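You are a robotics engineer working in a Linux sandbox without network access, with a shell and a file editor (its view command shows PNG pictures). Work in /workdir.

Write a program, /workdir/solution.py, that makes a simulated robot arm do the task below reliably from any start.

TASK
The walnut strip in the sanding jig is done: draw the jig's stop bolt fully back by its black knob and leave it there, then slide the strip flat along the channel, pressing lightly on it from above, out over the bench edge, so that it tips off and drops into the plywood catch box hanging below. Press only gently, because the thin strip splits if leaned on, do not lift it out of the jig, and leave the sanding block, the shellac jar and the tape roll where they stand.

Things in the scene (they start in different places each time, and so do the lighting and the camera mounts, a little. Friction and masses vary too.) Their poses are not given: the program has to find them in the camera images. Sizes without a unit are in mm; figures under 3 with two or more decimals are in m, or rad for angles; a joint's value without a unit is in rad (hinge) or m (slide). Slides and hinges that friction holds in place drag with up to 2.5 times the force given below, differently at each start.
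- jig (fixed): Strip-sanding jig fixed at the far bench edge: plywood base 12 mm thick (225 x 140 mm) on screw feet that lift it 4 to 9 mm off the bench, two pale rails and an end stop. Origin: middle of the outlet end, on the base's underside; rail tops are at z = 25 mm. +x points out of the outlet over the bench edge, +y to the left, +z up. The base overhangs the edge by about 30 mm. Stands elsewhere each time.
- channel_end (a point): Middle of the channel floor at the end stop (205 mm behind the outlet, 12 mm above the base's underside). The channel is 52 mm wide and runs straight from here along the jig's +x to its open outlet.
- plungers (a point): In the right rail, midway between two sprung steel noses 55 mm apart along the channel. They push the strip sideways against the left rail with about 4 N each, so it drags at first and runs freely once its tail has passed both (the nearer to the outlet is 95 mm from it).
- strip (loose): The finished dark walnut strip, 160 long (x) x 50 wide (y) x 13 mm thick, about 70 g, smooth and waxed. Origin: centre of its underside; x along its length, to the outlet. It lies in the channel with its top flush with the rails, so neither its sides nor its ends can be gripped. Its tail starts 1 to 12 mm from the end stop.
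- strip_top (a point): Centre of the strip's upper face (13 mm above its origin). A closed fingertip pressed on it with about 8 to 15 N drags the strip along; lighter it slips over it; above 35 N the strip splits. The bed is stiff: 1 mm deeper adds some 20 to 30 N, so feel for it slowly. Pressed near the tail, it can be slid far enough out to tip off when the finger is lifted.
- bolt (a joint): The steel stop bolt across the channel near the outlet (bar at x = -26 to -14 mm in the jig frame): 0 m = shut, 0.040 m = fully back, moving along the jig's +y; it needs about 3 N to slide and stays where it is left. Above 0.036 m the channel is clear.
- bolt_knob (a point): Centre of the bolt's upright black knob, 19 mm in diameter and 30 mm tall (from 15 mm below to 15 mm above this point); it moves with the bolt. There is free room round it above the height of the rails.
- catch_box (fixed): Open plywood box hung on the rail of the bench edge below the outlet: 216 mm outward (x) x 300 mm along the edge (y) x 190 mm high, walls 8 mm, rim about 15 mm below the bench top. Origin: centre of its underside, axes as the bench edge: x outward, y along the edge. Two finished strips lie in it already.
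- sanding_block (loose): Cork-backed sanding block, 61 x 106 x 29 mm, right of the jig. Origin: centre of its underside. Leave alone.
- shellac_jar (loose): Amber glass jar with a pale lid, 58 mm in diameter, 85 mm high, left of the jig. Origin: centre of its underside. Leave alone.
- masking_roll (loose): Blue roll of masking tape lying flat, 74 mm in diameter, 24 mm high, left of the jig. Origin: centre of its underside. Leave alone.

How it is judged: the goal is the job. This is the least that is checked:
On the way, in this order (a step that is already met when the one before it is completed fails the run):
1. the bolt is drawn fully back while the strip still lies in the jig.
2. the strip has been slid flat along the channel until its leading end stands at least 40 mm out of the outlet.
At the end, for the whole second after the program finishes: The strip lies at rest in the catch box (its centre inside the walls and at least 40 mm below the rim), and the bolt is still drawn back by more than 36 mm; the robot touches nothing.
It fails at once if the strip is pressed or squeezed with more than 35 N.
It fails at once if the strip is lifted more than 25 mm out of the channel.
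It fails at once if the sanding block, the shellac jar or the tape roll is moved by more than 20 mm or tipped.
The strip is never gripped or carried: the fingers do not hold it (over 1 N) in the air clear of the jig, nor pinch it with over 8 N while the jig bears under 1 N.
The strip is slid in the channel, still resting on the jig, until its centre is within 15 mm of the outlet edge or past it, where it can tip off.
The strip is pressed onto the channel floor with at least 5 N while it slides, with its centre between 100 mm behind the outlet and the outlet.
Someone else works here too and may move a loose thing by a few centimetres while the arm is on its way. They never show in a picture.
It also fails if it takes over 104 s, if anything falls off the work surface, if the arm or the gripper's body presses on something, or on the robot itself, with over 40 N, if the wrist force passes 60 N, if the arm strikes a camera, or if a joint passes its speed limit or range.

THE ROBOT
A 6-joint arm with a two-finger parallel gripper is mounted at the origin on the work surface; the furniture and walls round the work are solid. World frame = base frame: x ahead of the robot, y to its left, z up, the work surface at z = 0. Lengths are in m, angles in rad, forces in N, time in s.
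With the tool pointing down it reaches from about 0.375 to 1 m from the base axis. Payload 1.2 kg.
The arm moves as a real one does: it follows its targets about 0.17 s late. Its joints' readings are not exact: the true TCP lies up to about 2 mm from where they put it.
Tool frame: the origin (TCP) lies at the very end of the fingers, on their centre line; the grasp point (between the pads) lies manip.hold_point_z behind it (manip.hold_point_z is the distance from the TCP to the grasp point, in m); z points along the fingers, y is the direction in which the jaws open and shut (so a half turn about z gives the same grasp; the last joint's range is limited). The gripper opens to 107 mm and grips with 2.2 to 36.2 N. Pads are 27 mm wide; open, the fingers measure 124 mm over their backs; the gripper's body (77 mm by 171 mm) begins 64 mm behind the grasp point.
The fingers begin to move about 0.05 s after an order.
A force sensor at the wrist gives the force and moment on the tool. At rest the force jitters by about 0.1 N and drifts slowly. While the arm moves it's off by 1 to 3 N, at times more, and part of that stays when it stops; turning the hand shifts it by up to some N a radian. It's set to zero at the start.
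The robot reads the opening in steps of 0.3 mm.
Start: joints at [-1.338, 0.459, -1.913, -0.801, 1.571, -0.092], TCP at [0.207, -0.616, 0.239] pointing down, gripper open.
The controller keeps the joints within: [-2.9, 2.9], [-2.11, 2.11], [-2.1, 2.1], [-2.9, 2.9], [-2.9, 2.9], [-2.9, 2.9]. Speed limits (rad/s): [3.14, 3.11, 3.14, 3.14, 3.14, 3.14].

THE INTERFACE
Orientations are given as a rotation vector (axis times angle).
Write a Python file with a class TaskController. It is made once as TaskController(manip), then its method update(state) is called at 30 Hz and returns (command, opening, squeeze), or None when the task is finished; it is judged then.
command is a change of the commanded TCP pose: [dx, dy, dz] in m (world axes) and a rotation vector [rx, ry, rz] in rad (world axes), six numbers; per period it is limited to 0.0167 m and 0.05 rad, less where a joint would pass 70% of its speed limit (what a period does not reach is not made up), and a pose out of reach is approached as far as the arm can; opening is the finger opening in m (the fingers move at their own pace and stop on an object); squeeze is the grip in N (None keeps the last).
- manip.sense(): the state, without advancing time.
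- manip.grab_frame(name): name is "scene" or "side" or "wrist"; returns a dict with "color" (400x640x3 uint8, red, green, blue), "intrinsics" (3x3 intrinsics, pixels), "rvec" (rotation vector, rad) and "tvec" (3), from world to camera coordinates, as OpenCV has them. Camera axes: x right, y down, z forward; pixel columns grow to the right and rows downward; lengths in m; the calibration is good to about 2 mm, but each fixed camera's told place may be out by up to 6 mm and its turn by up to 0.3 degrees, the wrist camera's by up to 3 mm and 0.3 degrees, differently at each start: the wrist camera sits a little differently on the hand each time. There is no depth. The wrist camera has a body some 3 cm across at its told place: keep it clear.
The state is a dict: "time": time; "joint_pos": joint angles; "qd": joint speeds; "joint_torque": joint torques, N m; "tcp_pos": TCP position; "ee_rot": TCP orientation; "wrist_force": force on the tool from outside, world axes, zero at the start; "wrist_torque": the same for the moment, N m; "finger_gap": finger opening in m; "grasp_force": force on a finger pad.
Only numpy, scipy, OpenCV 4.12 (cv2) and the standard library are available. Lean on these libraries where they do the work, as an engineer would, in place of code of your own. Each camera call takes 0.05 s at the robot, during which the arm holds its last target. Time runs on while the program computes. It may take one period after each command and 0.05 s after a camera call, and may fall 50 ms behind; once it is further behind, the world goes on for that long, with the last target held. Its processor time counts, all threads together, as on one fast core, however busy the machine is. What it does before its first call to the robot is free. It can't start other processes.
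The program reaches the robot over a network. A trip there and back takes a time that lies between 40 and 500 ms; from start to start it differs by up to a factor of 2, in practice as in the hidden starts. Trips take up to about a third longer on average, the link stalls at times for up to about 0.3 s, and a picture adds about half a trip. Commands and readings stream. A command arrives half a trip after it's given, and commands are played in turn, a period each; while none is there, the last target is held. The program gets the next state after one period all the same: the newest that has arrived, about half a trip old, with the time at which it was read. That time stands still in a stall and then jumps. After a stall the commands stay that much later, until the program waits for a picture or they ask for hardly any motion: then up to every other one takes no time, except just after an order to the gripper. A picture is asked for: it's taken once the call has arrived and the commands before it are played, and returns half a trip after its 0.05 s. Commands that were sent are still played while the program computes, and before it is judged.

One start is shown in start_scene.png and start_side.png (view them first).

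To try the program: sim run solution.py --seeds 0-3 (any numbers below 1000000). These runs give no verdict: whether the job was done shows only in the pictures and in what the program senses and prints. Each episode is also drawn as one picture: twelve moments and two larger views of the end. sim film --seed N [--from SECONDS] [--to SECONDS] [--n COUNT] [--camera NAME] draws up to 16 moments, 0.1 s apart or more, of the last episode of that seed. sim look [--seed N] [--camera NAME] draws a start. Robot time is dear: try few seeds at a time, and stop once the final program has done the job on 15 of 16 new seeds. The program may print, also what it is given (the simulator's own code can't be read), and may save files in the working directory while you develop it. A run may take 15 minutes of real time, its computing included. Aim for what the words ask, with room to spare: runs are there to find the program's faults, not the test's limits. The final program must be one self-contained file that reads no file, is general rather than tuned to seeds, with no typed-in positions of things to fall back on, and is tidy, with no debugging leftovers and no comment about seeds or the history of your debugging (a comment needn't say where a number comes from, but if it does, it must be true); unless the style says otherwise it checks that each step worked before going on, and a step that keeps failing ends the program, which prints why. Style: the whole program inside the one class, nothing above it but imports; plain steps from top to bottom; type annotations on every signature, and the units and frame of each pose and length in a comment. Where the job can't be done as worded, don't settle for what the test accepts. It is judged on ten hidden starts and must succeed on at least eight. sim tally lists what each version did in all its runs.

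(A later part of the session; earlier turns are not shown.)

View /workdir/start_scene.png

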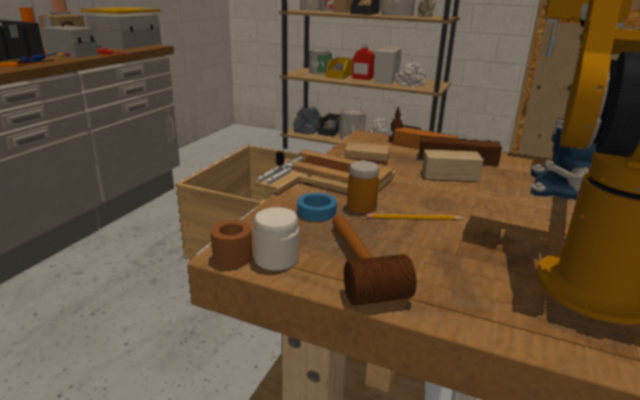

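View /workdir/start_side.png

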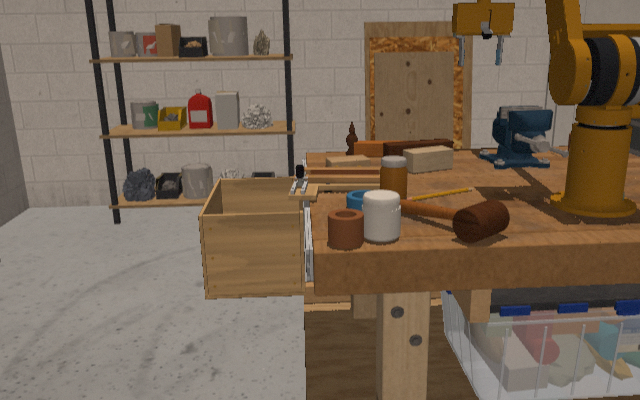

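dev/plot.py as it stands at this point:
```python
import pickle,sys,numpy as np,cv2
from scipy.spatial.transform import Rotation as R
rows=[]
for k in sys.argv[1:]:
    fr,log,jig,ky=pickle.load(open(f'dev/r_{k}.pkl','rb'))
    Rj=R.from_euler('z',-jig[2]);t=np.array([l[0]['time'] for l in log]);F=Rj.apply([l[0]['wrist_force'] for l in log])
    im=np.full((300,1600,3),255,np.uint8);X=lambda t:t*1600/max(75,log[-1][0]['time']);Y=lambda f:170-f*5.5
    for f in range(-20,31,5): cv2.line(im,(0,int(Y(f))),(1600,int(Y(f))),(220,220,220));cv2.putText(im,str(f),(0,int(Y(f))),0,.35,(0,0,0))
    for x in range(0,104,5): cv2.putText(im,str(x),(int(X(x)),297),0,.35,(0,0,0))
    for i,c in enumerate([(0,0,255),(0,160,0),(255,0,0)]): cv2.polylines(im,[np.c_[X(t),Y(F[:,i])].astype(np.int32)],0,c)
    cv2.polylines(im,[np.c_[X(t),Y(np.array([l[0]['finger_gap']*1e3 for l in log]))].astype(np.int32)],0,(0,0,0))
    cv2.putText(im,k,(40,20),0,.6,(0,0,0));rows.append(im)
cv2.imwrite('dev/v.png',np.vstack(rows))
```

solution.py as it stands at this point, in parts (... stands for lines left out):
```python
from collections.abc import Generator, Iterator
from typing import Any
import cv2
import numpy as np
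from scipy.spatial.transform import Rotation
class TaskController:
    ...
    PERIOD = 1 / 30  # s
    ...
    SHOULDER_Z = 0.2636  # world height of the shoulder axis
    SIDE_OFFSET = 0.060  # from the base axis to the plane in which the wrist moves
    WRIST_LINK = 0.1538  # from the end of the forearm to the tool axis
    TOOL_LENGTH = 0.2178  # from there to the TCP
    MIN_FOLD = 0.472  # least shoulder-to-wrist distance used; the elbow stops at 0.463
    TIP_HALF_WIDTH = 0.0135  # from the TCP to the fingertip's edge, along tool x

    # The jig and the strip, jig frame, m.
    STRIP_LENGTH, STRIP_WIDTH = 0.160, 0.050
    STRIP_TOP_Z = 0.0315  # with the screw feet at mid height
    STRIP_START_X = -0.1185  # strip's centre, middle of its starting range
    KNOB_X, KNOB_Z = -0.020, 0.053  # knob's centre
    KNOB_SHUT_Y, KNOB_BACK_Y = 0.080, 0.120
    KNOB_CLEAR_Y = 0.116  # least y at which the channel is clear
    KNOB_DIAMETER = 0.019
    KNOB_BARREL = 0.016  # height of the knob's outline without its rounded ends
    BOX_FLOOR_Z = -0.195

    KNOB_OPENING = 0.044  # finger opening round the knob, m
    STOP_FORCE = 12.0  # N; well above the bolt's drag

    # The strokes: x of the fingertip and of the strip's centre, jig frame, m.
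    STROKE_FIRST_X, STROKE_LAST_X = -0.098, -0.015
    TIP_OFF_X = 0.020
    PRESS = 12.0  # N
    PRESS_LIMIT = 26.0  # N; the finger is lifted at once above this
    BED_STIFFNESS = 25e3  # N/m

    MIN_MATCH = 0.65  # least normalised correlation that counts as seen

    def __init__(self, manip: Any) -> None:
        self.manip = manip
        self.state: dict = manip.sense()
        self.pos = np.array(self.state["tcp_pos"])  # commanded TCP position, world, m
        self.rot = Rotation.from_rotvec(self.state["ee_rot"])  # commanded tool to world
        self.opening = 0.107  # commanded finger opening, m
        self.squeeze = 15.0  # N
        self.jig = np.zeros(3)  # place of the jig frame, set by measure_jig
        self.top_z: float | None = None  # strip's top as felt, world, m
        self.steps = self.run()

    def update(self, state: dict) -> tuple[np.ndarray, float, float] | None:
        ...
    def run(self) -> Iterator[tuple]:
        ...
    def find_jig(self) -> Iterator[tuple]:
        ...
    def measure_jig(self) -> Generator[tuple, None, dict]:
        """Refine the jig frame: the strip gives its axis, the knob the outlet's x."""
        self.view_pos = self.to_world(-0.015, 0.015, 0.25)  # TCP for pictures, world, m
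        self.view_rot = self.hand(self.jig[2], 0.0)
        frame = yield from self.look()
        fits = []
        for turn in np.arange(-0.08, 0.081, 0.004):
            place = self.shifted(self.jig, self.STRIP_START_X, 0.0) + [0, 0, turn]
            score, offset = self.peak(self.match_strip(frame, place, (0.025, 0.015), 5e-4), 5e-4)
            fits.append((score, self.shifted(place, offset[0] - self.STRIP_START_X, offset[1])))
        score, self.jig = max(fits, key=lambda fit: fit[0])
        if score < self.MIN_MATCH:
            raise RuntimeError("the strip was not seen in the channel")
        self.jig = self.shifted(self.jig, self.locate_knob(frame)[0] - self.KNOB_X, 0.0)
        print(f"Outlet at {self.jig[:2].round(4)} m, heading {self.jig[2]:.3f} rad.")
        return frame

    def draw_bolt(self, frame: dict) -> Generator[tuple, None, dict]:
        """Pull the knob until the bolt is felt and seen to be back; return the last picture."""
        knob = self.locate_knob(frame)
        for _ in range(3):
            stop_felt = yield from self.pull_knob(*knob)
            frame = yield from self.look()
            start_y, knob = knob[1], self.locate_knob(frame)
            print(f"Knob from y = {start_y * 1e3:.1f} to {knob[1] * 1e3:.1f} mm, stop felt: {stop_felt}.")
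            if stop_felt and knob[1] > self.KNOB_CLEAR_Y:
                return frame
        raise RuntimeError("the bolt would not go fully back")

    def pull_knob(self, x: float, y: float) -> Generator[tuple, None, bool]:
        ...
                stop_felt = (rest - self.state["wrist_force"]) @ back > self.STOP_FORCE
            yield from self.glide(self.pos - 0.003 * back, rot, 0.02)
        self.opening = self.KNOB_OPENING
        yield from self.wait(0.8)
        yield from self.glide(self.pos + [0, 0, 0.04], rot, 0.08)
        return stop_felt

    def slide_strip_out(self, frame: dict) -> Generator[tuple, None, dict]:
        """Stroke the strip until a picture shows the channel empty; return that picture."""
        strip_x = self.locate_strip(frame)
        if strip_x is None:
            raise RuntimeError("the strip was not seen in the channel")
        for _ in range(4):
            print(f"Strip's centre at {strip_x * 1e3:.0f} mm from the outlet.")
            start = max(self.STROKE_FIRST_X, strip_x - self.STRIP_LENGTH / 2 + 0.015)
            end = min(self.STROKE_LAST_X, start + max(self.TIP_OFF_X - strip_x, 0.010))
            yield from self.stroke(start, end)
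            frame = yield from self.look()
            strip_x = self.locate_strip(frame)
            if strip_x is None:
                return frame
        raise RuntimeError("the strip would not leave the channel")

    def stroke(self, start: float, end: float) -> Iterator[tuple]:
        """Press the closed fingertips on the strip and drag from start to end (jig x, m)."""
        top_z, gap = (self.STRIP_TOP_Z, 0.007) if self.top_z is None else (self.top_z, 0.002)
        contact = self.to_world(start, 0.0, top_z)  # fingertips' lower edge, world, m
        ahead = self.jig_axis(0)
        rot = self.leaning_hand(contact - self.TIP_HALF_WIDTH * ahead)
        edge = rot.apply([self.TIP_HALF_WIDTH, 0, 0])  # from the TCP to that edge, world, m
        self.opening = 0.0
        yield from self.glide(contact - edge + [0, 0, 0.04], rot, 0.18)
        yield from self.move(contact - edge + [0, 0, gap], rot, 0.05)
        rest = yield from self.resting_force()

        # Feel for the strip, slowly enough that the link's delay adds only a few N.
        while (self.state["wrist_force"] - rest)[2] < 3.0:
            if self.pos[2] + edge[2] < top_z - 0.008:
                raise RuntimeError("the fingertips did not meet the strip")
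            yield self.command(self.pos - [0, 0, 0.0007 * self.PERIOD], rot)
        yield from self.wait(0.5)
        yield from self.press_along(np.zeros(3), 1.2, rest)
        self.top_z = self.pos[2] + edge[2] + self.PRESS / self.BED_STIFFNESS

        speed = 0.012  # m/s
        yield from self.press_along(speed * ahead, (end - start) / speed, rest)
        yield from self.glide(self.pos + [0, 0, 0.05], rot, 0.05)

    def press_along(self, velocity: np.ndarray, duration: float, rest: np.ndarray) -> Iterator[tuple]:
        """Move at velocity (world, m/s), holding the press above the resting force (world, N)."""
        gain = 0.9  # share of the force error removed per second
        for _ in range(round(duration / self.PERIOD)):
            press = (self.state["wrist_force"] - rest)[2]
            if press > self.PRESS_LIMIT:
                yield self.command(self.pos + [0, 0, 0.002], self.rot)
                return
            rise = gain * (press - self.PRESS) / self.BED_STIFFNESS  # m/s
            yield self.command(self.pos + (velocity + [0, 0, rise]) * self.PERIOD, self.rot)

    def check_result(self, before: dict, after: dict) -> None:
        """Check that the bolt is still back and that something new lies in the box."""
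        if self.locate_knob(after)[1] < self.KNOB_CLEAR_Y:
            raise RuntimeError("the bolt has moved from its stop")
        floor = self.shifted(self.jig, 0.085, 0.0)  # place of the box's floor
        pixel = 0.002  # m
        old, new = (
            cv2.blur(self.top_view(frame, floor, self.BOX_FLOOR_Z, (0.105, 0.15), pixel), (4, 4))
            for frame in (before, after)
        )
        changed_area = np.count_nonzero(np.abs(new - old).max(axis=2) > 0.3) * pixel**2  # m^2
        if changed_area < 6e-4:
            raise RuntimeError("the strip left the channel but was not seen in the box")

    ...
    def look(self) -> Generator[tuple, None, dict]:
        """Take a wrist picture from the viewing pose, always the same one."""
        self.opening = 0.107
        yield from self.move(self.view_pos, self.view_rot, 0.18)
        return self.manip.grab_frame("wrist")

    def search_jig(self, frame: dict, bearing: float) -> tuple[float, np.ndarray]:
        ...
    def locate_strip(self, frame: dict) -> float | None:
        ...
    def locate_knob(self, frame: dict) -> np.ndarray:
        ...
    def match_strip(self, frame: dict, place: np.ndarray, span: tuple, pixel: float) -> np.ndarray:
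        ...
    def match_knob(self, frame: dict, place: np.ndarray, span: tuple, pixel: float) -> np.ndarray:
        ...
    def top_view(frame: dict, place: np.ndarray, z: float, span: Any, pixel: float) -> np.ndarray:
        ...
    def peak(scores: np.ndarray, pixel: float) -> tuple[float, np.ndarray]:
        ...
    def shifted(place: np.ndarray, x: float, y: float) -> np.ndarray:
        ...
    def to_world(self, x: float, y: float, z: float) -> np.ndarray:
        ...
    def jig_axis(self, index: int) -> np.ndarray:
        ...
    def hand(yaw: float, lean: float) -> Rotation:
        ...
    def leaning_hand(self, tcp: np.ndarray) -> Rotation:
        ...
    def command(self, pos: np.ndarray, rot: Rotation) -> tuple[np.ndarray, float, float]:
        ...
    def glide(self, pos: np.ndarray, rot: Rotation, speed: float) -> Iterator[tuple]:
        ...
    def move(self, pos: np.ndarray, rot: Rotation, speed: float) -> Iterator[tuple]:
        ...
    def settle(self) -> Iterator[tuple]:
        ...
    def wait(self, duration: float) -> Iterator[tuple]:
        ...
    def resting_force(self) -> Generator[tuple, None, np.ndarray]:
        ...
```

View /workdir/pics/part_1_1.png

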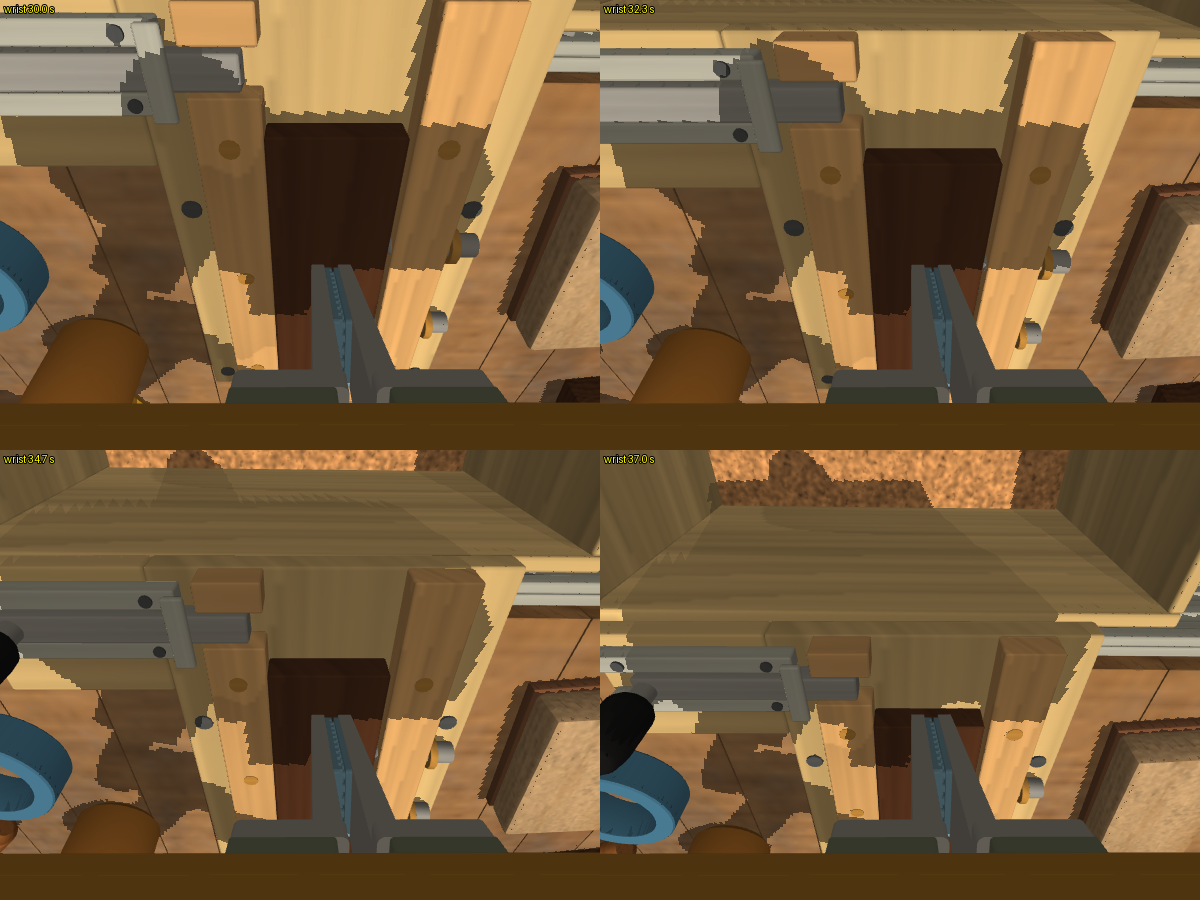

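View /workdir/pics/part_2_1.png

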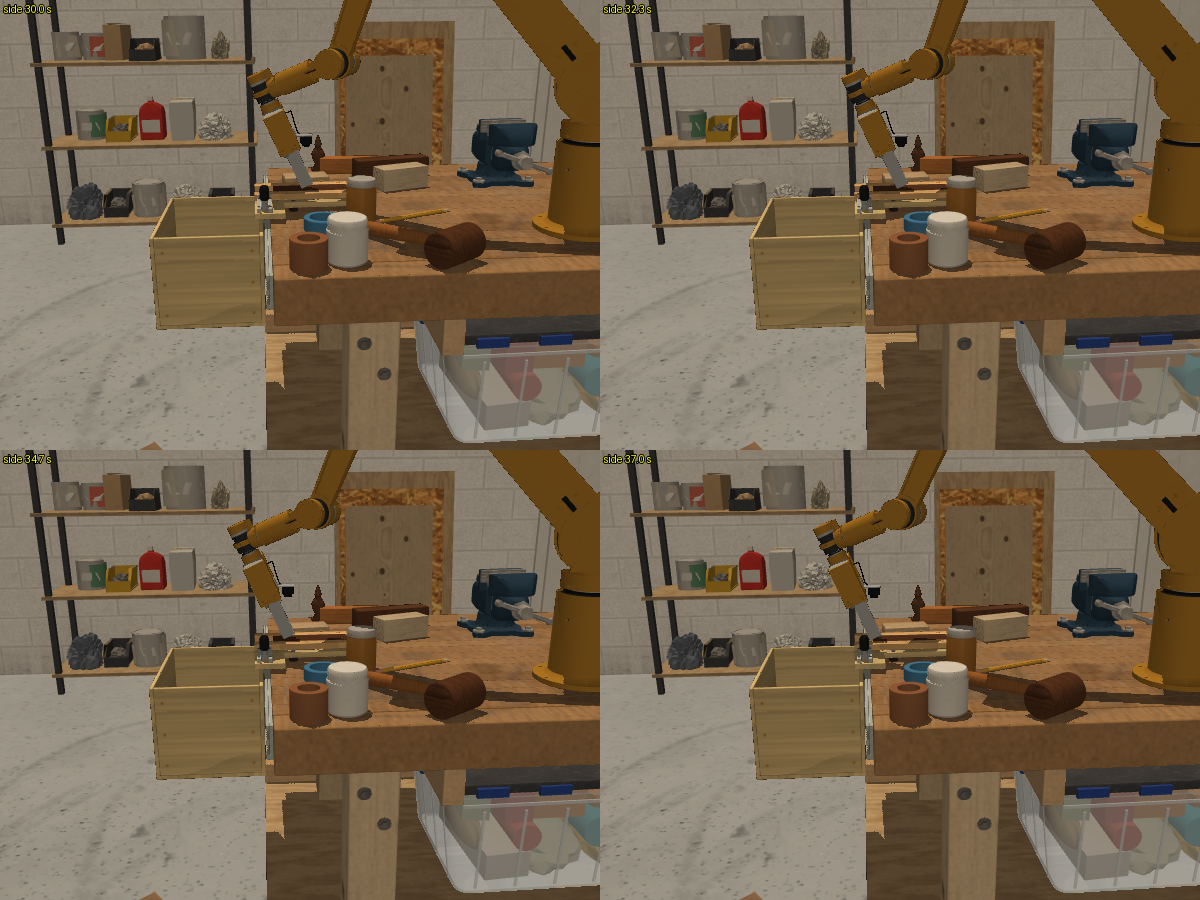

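```bash
cd /workdir; cat > dev/ramp.py <<'E'

Base2=TaskController
class TaskController(Base2):
    n=0
    def press_along(s,v,d,rest):
        if not v.any():
            s.PRESS=9.0 if s.n==0 else 13.; yield from super().press_along(v,d,rest); return
        s.n+=1
        for c in super().press_along(v,d,rest):
            if s.n==1: s.PRESS=min(22,s.PRESS+3.5/30)
            else: s.PRESS=17.
            yield c
E
cat solution.py dev/tail.py dev/ramp.py > dev/logged.py; sim run dev/logged.py --seeds 1-3; python3 dev/plot.py 3 4 5
```

View /workdir/dev/v.png

```text
seed 1: ran (73.23 s, 0.23 s of it while the program computed)
  peaks (forces smoothed over 0.04 s; joint_speed as a share of its limit): {'wrist_N': 19.71, 'joint_speed': 0.29}
  printed:
    Outlet at [ 0.6376 -0.0633] m, heading 0.278 rad.
    Knob from y = 81.0 to 120.0 mm, stop felt: True.
    Strip's centre at -121 mm from the outlet.
    Strip's centre at -82 mm from the outlet.
    Strip's centre at -1 mm from the outlet.
    Done: the bolt is back and the strip lies in the box.
    log 5 top 0.03251293801532454
seed 2: ran (62.14 s, 0.22 s of it while the program computed)
  peaks (forces smoothed over 0.04 s; joint_speed as a share of its limit): {'wrist_N': 22.67, 'joint_speed': 0.26}
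  printed:
    Outlet at [ 0.6225 -0.01  ] m, heading 0.342 rad.
    Knob from y = 80.5 to 119.3 mm, stop felt: True.
    Strip's centre at -118 mm from the outlet.
    Strip's centre at -35 mm from the outlet.
    Done: the bolt is back and the strip lies in the box.
    log 4 top 0.03185362524290423
seed 3: ran (64.28 s, 0.21 s of it while the program computed)
  peaks (forces smoothed over 0.04 s; joint_speed as a share of its limit): {'wrist_N': 21.89, 'joint_speed': 0.29}
  printed:
    Outlet at [ 0.6408 -0.0573] m, heading 0.274 rad.
    Knob from y = 80.2 to 118.3 mm, stop felt: True.
    Strip's centre at -120 mm from the outlet.
    Strip's centre at -78 mm from the outlet.
    Done: the bolt is back and the strip lies in the box.
    log 3 top 0.03077723140627827
seed 1 drawn, picture: /workdir/pics/film_9_1.png
seed 2 drawn, picture: /workdir/pics/film_9_2.png
seed 3 drawn, picture: /workdir/pics/film_9_3.png
3 run
```

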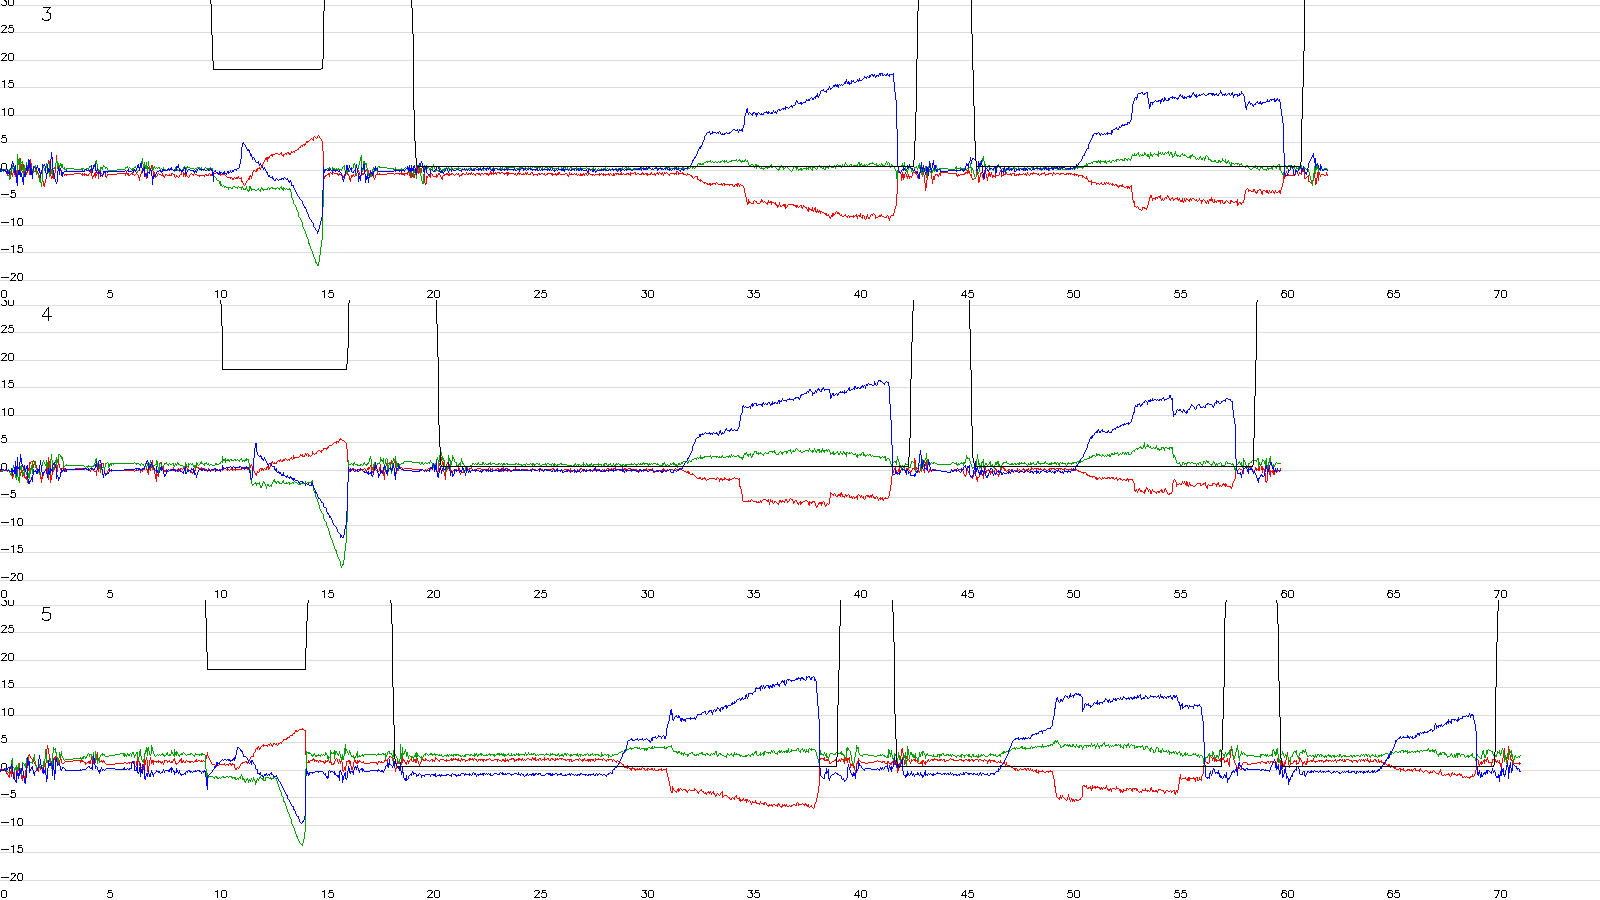

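```bash
cd /workdir; python3 - <<'E'
s=open('solution.py').read()
def rep(a,b):
    global s
    assert s.count(a)==1,a
    s=s.replace(a,b)
def between(a,b,new):
    global s
    s=s[:s.index(a)]+new+s[s.index(b):]
between("    PRESS = 12.0","    MIN_MATCH",'''    EASY_X = -0.065  # beyond this the strip's tail has passed the rear plunger
    FIRM_PRESS, LIGHT_PRESS = 17.5, 13.0  # N, before and beyond EASY_X
    EXTRA_PRESS = 2.5  # N, added after each stroke that slipped, twice at most
    TOUCH_FORCE = 3.0  # N
    PRESS_LIMIT = 27.0  # N; a stroke is broken off above this

''')
rep("KNOB_CLEAR_Y = 0.116  # least y at which the channel is clear","KNOB_SEEN_BACK_Y = 0.115  # least y in a picture that agrees with a bolt on its stop")
s=s.replace("KNOB_CLEAR_Y","KNOB_SEEN_BACK_Y")
between("    def slide_strip_out","    def check_result",'''    def slide_strip_out(self, frame: dict) -> Generator[tuple, None, dict]:
        """Stroke the strip until a picture shows the channel empty; return that picture."""
        strip_x = self.locate_strip(frame)
        if strip_x is None:
            raise RuntimeError("the strip was not seen in the channel")
        slips = 0
        for _ in range(4):
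            start = max(self.STROKE_FIRST_X, strip_x - self.STRIP_LENGTH / 2 + 0.015)
            end = min(self.STROKE_LAST_X, start + max(self.TIP_OFF_X - strip_x, 0.010))
            press = self.FIRM_PRESS if strip_x < self.EASY_X else self.LIGHT_PRESS
            press += self.EXTRA_PRESS * min(slips, 2)
            print(f"Strip's centre at x = {strip_x * 1e3:.0f} mm; pressing with {press:.1f} N.")
            rest = yield from self.touch_strip(start)
            yield from self.drag_strip(end - start, press, rest)
            frame = yield from self.look()
            last_x, strip_x = strip_x, self.locate_strip(frame)
            if strip_x is None:
                return frame
            if strip_x - last_x < (end - start) / 2:
                slips += 1
        raise RuntimeError("the strip would not leave the channel")

    def touch_strip(self, x: float) -> Generator[tuple, None, np.ndarray]:
        """Set the closed fingertips on the strip at jig x (m); return the resting force (N)."""
        contact = self.to_world(x, 0.0, self.top_z)  # for the fingertips' lower edge, world, m
        rot = self.leaning_hand(contact - self.TIP_HALF_WIDTH * self.jig_axis(0))
        edge = rot.apply([self.TIP_HALF_WIDTH, 0, 0])  # from the TCP to that edge, world, m
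        self.opening = 0.0
        yield from self.glide(contact - edge + [0, 0, 0.04], rot, 0.18)
        yield from self.move(contact - edge + [0, 0, self.top_z_doubt], rot, 0.05)
        rest = yield from self.resting_force()

        # Feel for the strip, slowly enough that the link's delay adds only a few N.
        while (self.state["wrist_force"] - rest)[2] < self.TOUCH_FORCE:
            if self.pos[2] + edge[2] < self.top_z - 0.008:
                raise RuntimeError("the fingertips did not meet the strip")
            yield self.command(self.pos - [0, 0, 0.0009 * self.PERIOD], rot)
        self.top_z, self.top_z_doubt = self.state["tcp_pos"][2] + edge[2], 0.0015
        yield from self.wait(0.4)
        return rest

    def drag_strip(self, length: float, press: float, rest: np.ndarray) -> Iterator[tuple]:
        """Drag by length (jig x, m), pressing with press above rest (world, N), then lift."""
        speed = 0.014  # m/s
        gain = 7e-5  # rise per force error, m/s per N
        # Dragging adds about 4 N to the press of a leaning hand, so start that much lighter.
        load = [(0.0, press - 4.0)] * round(1.8 / self.PERIOD)
        slide = [(speed, press)] * round(length / speed / self.PERIOD)
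        for forward, wanted in load + slide:
            felt = (self.state["wrist_force"] - rest)[2]
            if felt > self.PRESS_LIMIT or (forward and felt < self.TOUCH_FORCE):
                break
            velocity = forward * self.jig_axis(0) + [0, 0, gain * (felt - wanted)]  # world, m/s
            yield self.command(self.pos + velocity * self.PERIOD, self.rot)
        yield from self.glide(self.pos + [0, 0, 0.05], self.rot, 0.05)

''')
rep('''        self.top_z: float | None = None  # strip's top as felt, world, m
''','''        self.view_pos, self.view_rot = self.pos, self.rot  # likewise: TCP for pictures, world, m
        self.top_z = self.STRIP_TOP_Z  # height of the strip's top, world, m
        self.top_z_doubt = 0.007  # how much higher it may be, m
''')
rep("  # TCP for pictures, world, m\n        self.view_rot","\n        self.view_rot")
rep('''            print(f"Knob from y = {start_y * 1e3:.1f} to {knob[1] * 1e3:.1f} mm, stop felt: {stop_felt}.")
''','''            print(f"Knob at y = {knob[1] * 1e3:.1f} mm; stop felt: {stop_felt}.")
''')
rep("start_y, knob = knob[1], self.locate_knob(frame)","knob = self.locate_knob(frame)")
open('solution.py','w').write(s)
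E
cat solution.py dev/tail.py > dev/logged.py; sim film --seed 2 --from 57 --to 59.2 --n 12 --camera side; sim run dev/logged.py --seeds 3-6; python3 dev/plot.py 6 7 8 9
```

View /workdir/dev/v.png

```text
picture: /workdir/pics/part_3_2.png
seed 3: ran (58.71 s, 0.21 s of it while the program computed)
  peaks (forces smoothed over 0.04 s; joint_speed as a share of its limit): {'wrist_N': 21.89, 'joint_speed': 0.29}
  printed:
    Outlet at [ 0.6408 -0.0573] m, heading 0.274 rad.
    Knob at y = 118.3 mm; stop felt: True.
    Strip's centre at x = -120 mm; pressing with 17.5 N.
    Strip's centre at x = -37 mm; pressing with 13.0 N.
    Done: the bolt is back and the strip lies in the box.
    log 7 top 0.031521298644582287
seed 4: ran (56.11 s, 0.2 s of it while the program computed)
  peaks (forces smoothed over 0.04 s; joint_speed as a share of its limit): {'wrist_N': 19.37, 'joint_speed': 0.31}
  printed:
    Outlet at [ 0.6386 -0.0677] m, heading 0.296 rad.
    Knob at y = 118.5 mm; stop felt: True.
    Strip's centre at x = -122 mm; pressing with 17.5 N.
    Strip's centre at x = -38 mm; pressing with 13.0 N.
    Done: the bolt is back and the strip lies in the box.
    log 6 top 0.03353705074612702
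seed 5: ran (61.39 s, 0.24 s of it while the program computed)
  peaks (forces smoothed over 0.04 s; joint_speed as a share of its limit): {'wrist_N': 22.4, 'joint_speed': 0.29}
  printed:
    Outlet at [ 0.634  -0.0357] m, heading 0.316 rad.
    Knob at y = 118.5 mm; stop felt: True.
    Strip's centre at x = -117 mm; pressing with 17.5 N.
    Strip's centre at x = -35 mm; pressing with 13.0 N.
    Done: the bolt is back and the strip lies in the box.
    log 9 top 0.03147863277170455
seed 6: ran (57.23 s, 0.19 s of it while the program computed)
  peaks (forces smoothed over 0.04 s; joint_speed as a share of its limit): {'wrist_N': 18.87, 'joint_speed': 0.26}
  printed:
    Outlet at [ 0.6333 -0.0274] m, heading 0.196 rad.
    Knob at y = 120.3 mm; stop felt: True.
    Strip's centre at x = -115 mm; pressing with 17.5 N.
    Strip's centre at x = -32 mm; pressing with 13.0 N.
    Done: the bolt is back and the strip lies in the box.
    log 8 top 0.033017836729871124
seed 3 drawn, picture: /workdir/pics/film_13_3.png
seed 4 drawn, picture: /workdir/pics/film_13_4.png
seed 5 drawn, picture: /workdir/pics/film_13_5.png
seed 6 drawn, picture: /workdir/pics/film_13_6.png
4 run
```

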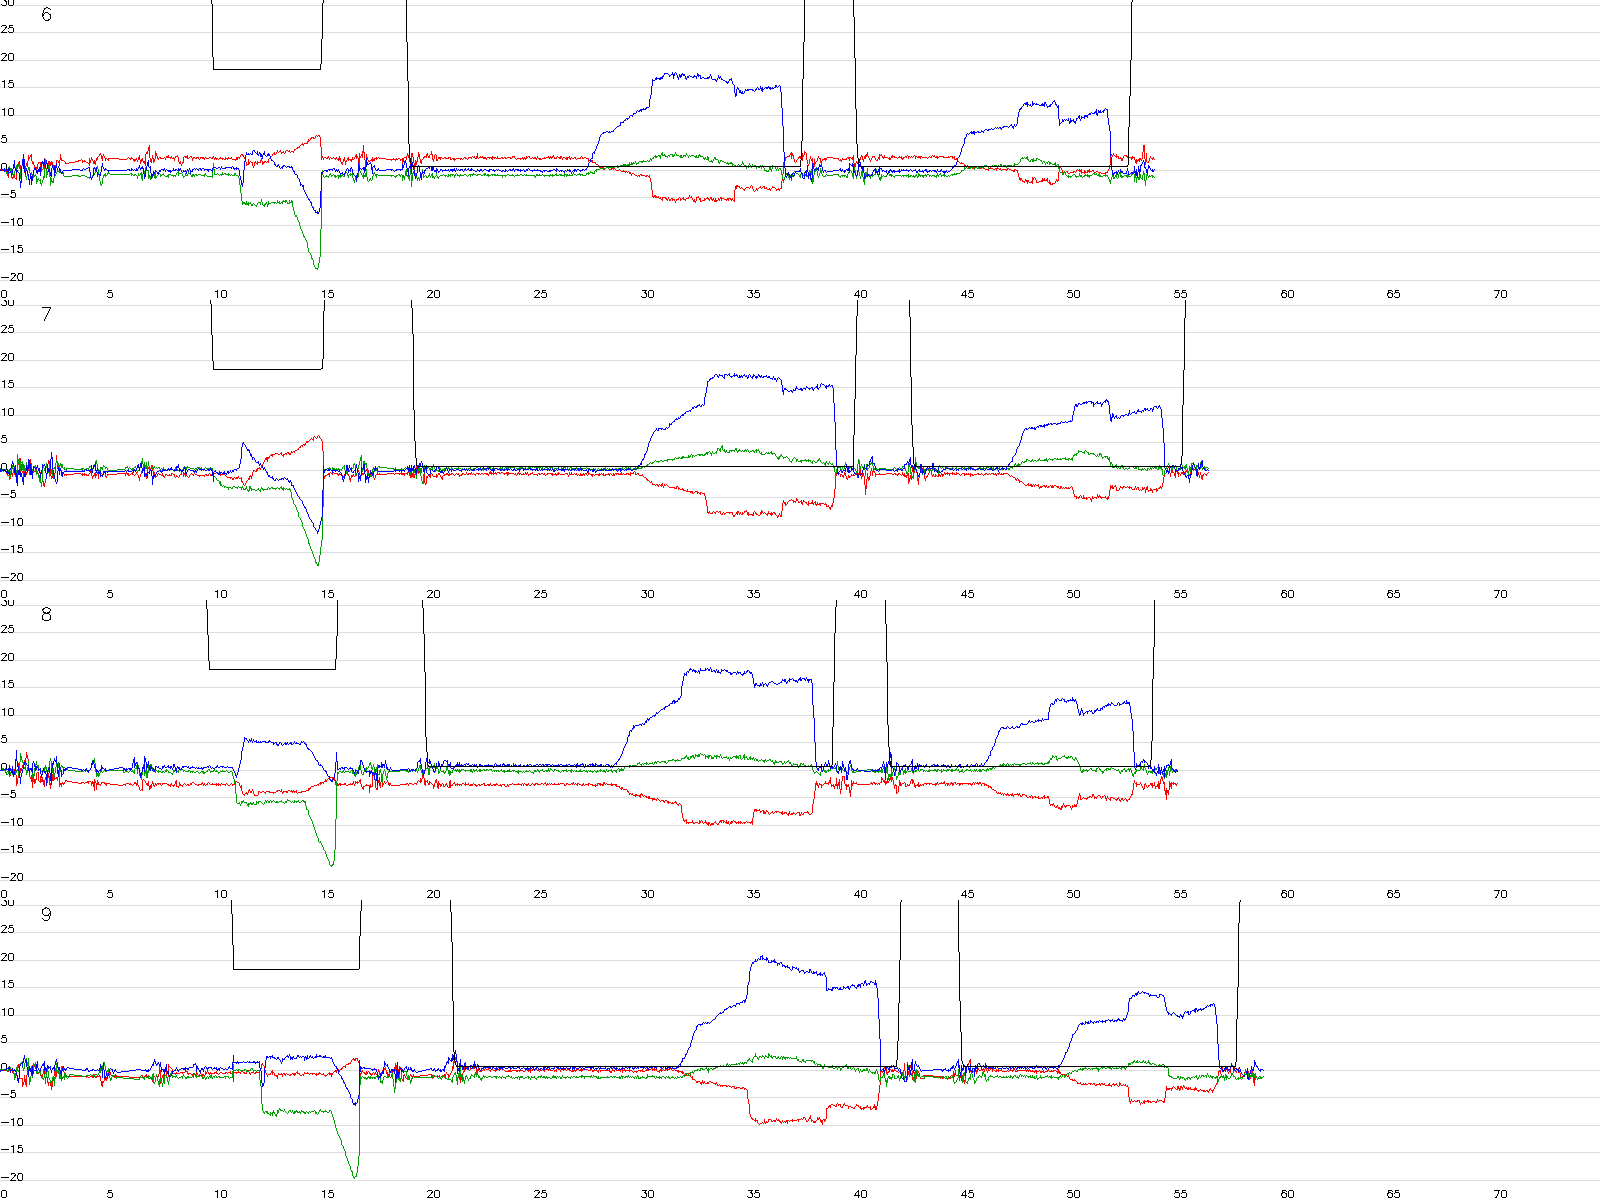

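View /workdir/pics/part_3_2.png

View /workdir/pics/film_13_5.png

```bash
cd /workdir; cat > dev/t3.py <<'E'
import pickle,numpy as np,sys,cv2
sys.path.insert(0,'.')
from solution import TaskController as T
np.set_printoptions(precision=3,suppress=True)
ims=[]
for k in range(3,10):
    fr,log,jig,_=pickle.load(open(f'dev/r_{k}.pkl','rb'))
    class M:
        def sense(self): return log[0][0]
    c=T(M());c.jig=jig;c.pos=np.array([.58,0,.3])
    fl=c.shifted(jig,.085,0);o,n=(cv2.blur(c.top_view(f,fl,-.195,(.105,.15),.002),(4,4)) for f in (fr[1],fr[-1]))
    print(k,'search %.2f'%c.search_jig(fr[0],0)[0],'strip',np.array([c.match_strip(f,c.shifted(jig,-.055,0),(.08,.003),.001).max() for f in fr[1:]]),'knob',np.array([c.match_knob(f,c.shifted(jig,*c.locate_knob(f)),(.003,.003),.00025).max() for f in fr[1:]]),np.array([c.locate_knob(f)[1]*1e3 for f in fr[1:]]),'area',(np.abs(n-o).max(2)>.3).sum()*4,'q3 %.3f'%min(l[0]['joint_pos'][2] for l in log))
    ims.append(fr[-1]['color'][:,120:520,::-1])
ims.append(fr[-2]['color'][:,120:520,::-1])
cv2.imwrite('dev/v2.png',np.vstack([np.hstack(ims[:4]),np.hstack(ims[4:])]))
E
python3 dev/t3.py
```

View /workdir/dev/v2.png

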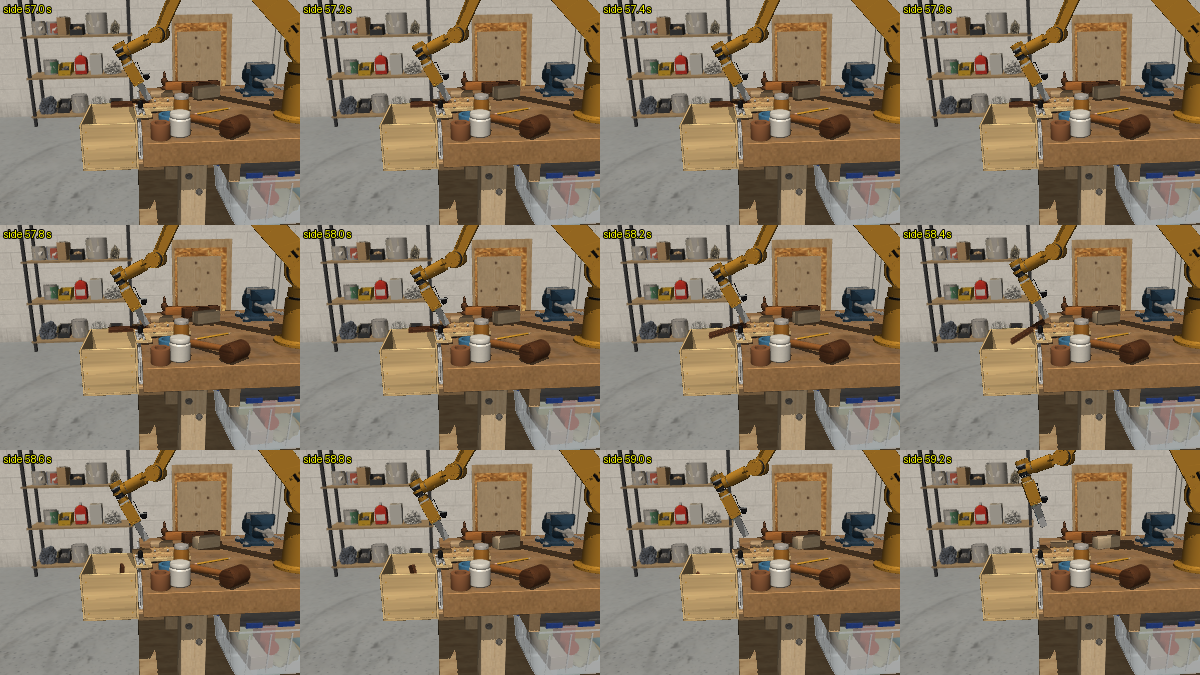

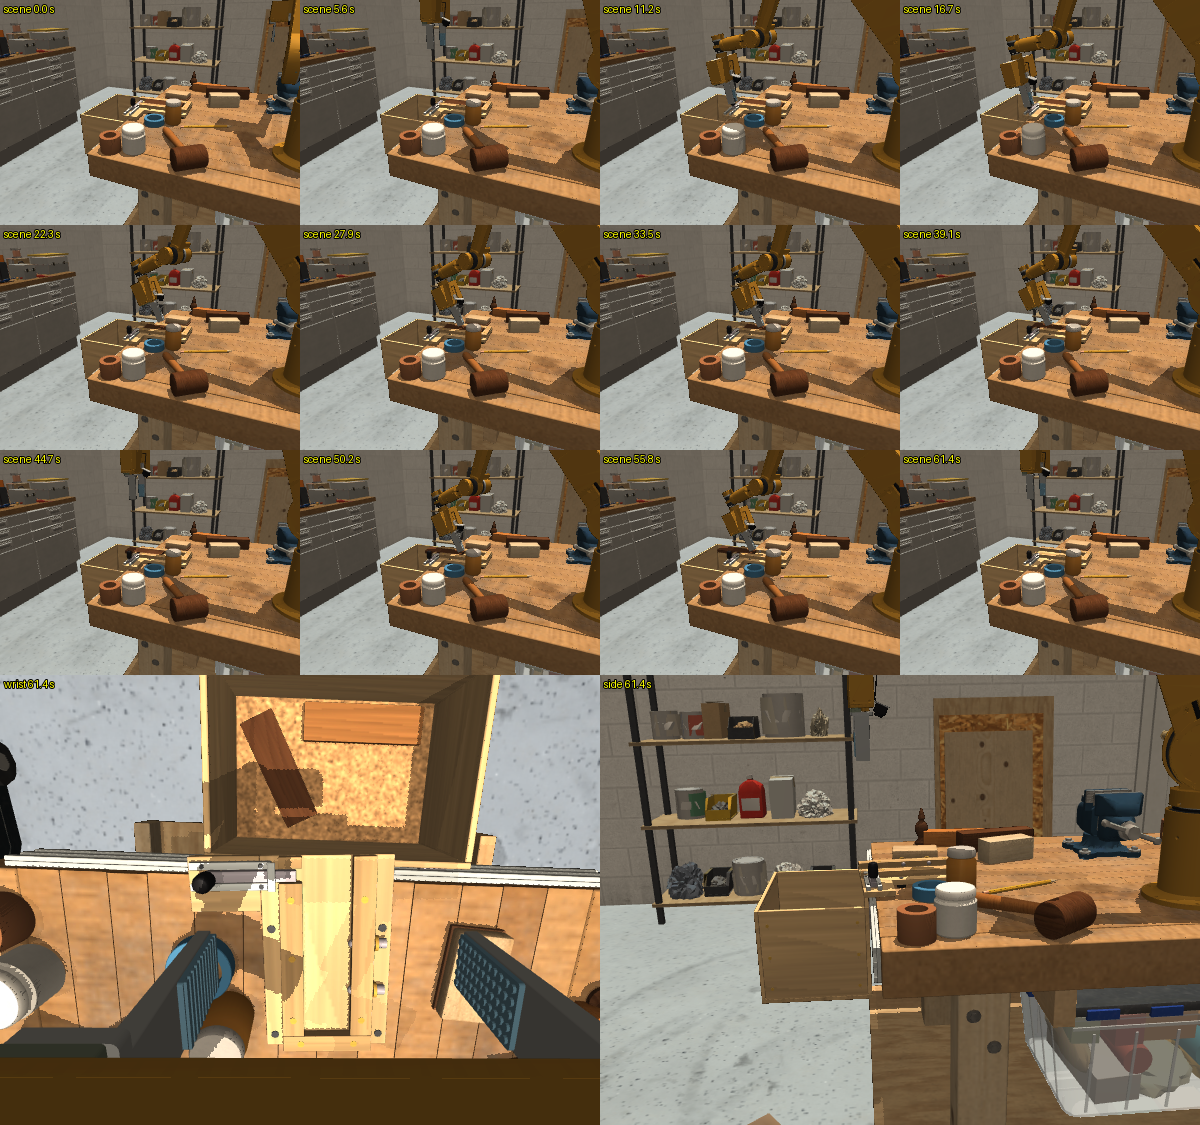

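```text
3 search 0.88 strip [0.92  0.92  0.919 0.353] knob [0.862 0.842 0.843 0.843] [ 80.25 118.25 118.25 118.25] area 8208 q3 -2.077
4 search 0.90 strip [ 0.958  0.957  0.933 -0.096] knob [0.845 0.839 0.84  0.84 ] [ 80.5  119.25 119.   119.  ] area 8120 q3 -2.077
5 search 0.91 strip [0.936 0.936 0.949 0.897 0.118] knob [0.894 0.9   0.902 0.903 0.901] [ 81. 120. 120. 120. 120.] area 9648 q3 -2.077
6 search 0.88 strip [0.925 0.922 0.903 0.106] knob [0.912 0.907 0.906 0.906] [ 81.5 118.5 118.5 118.5] area 5024 q3 -2.077
7 search 0.88 strip [0.92  0.92  0.886 0.151] knob [0.862 0.842 0.843 0.844] [ 80.25 118.25 118.25 118.25] area 1612 q3 -2.077
8 search 0.88 strip [0.931 0.933 0.939 0.26 ] knob [0.893 0.889 0.89  0.888] [ 81.75 120.25 120.25 120.25] area 9444 q3 -2.077
9 search 0.88 strip [ 0.94   0.94   0.902 -0.135] knob [0.886 0.856 0.856 0.855] [ 83.75 118.5  118.5  118.5 ] area 8724 q3 -2.077
```

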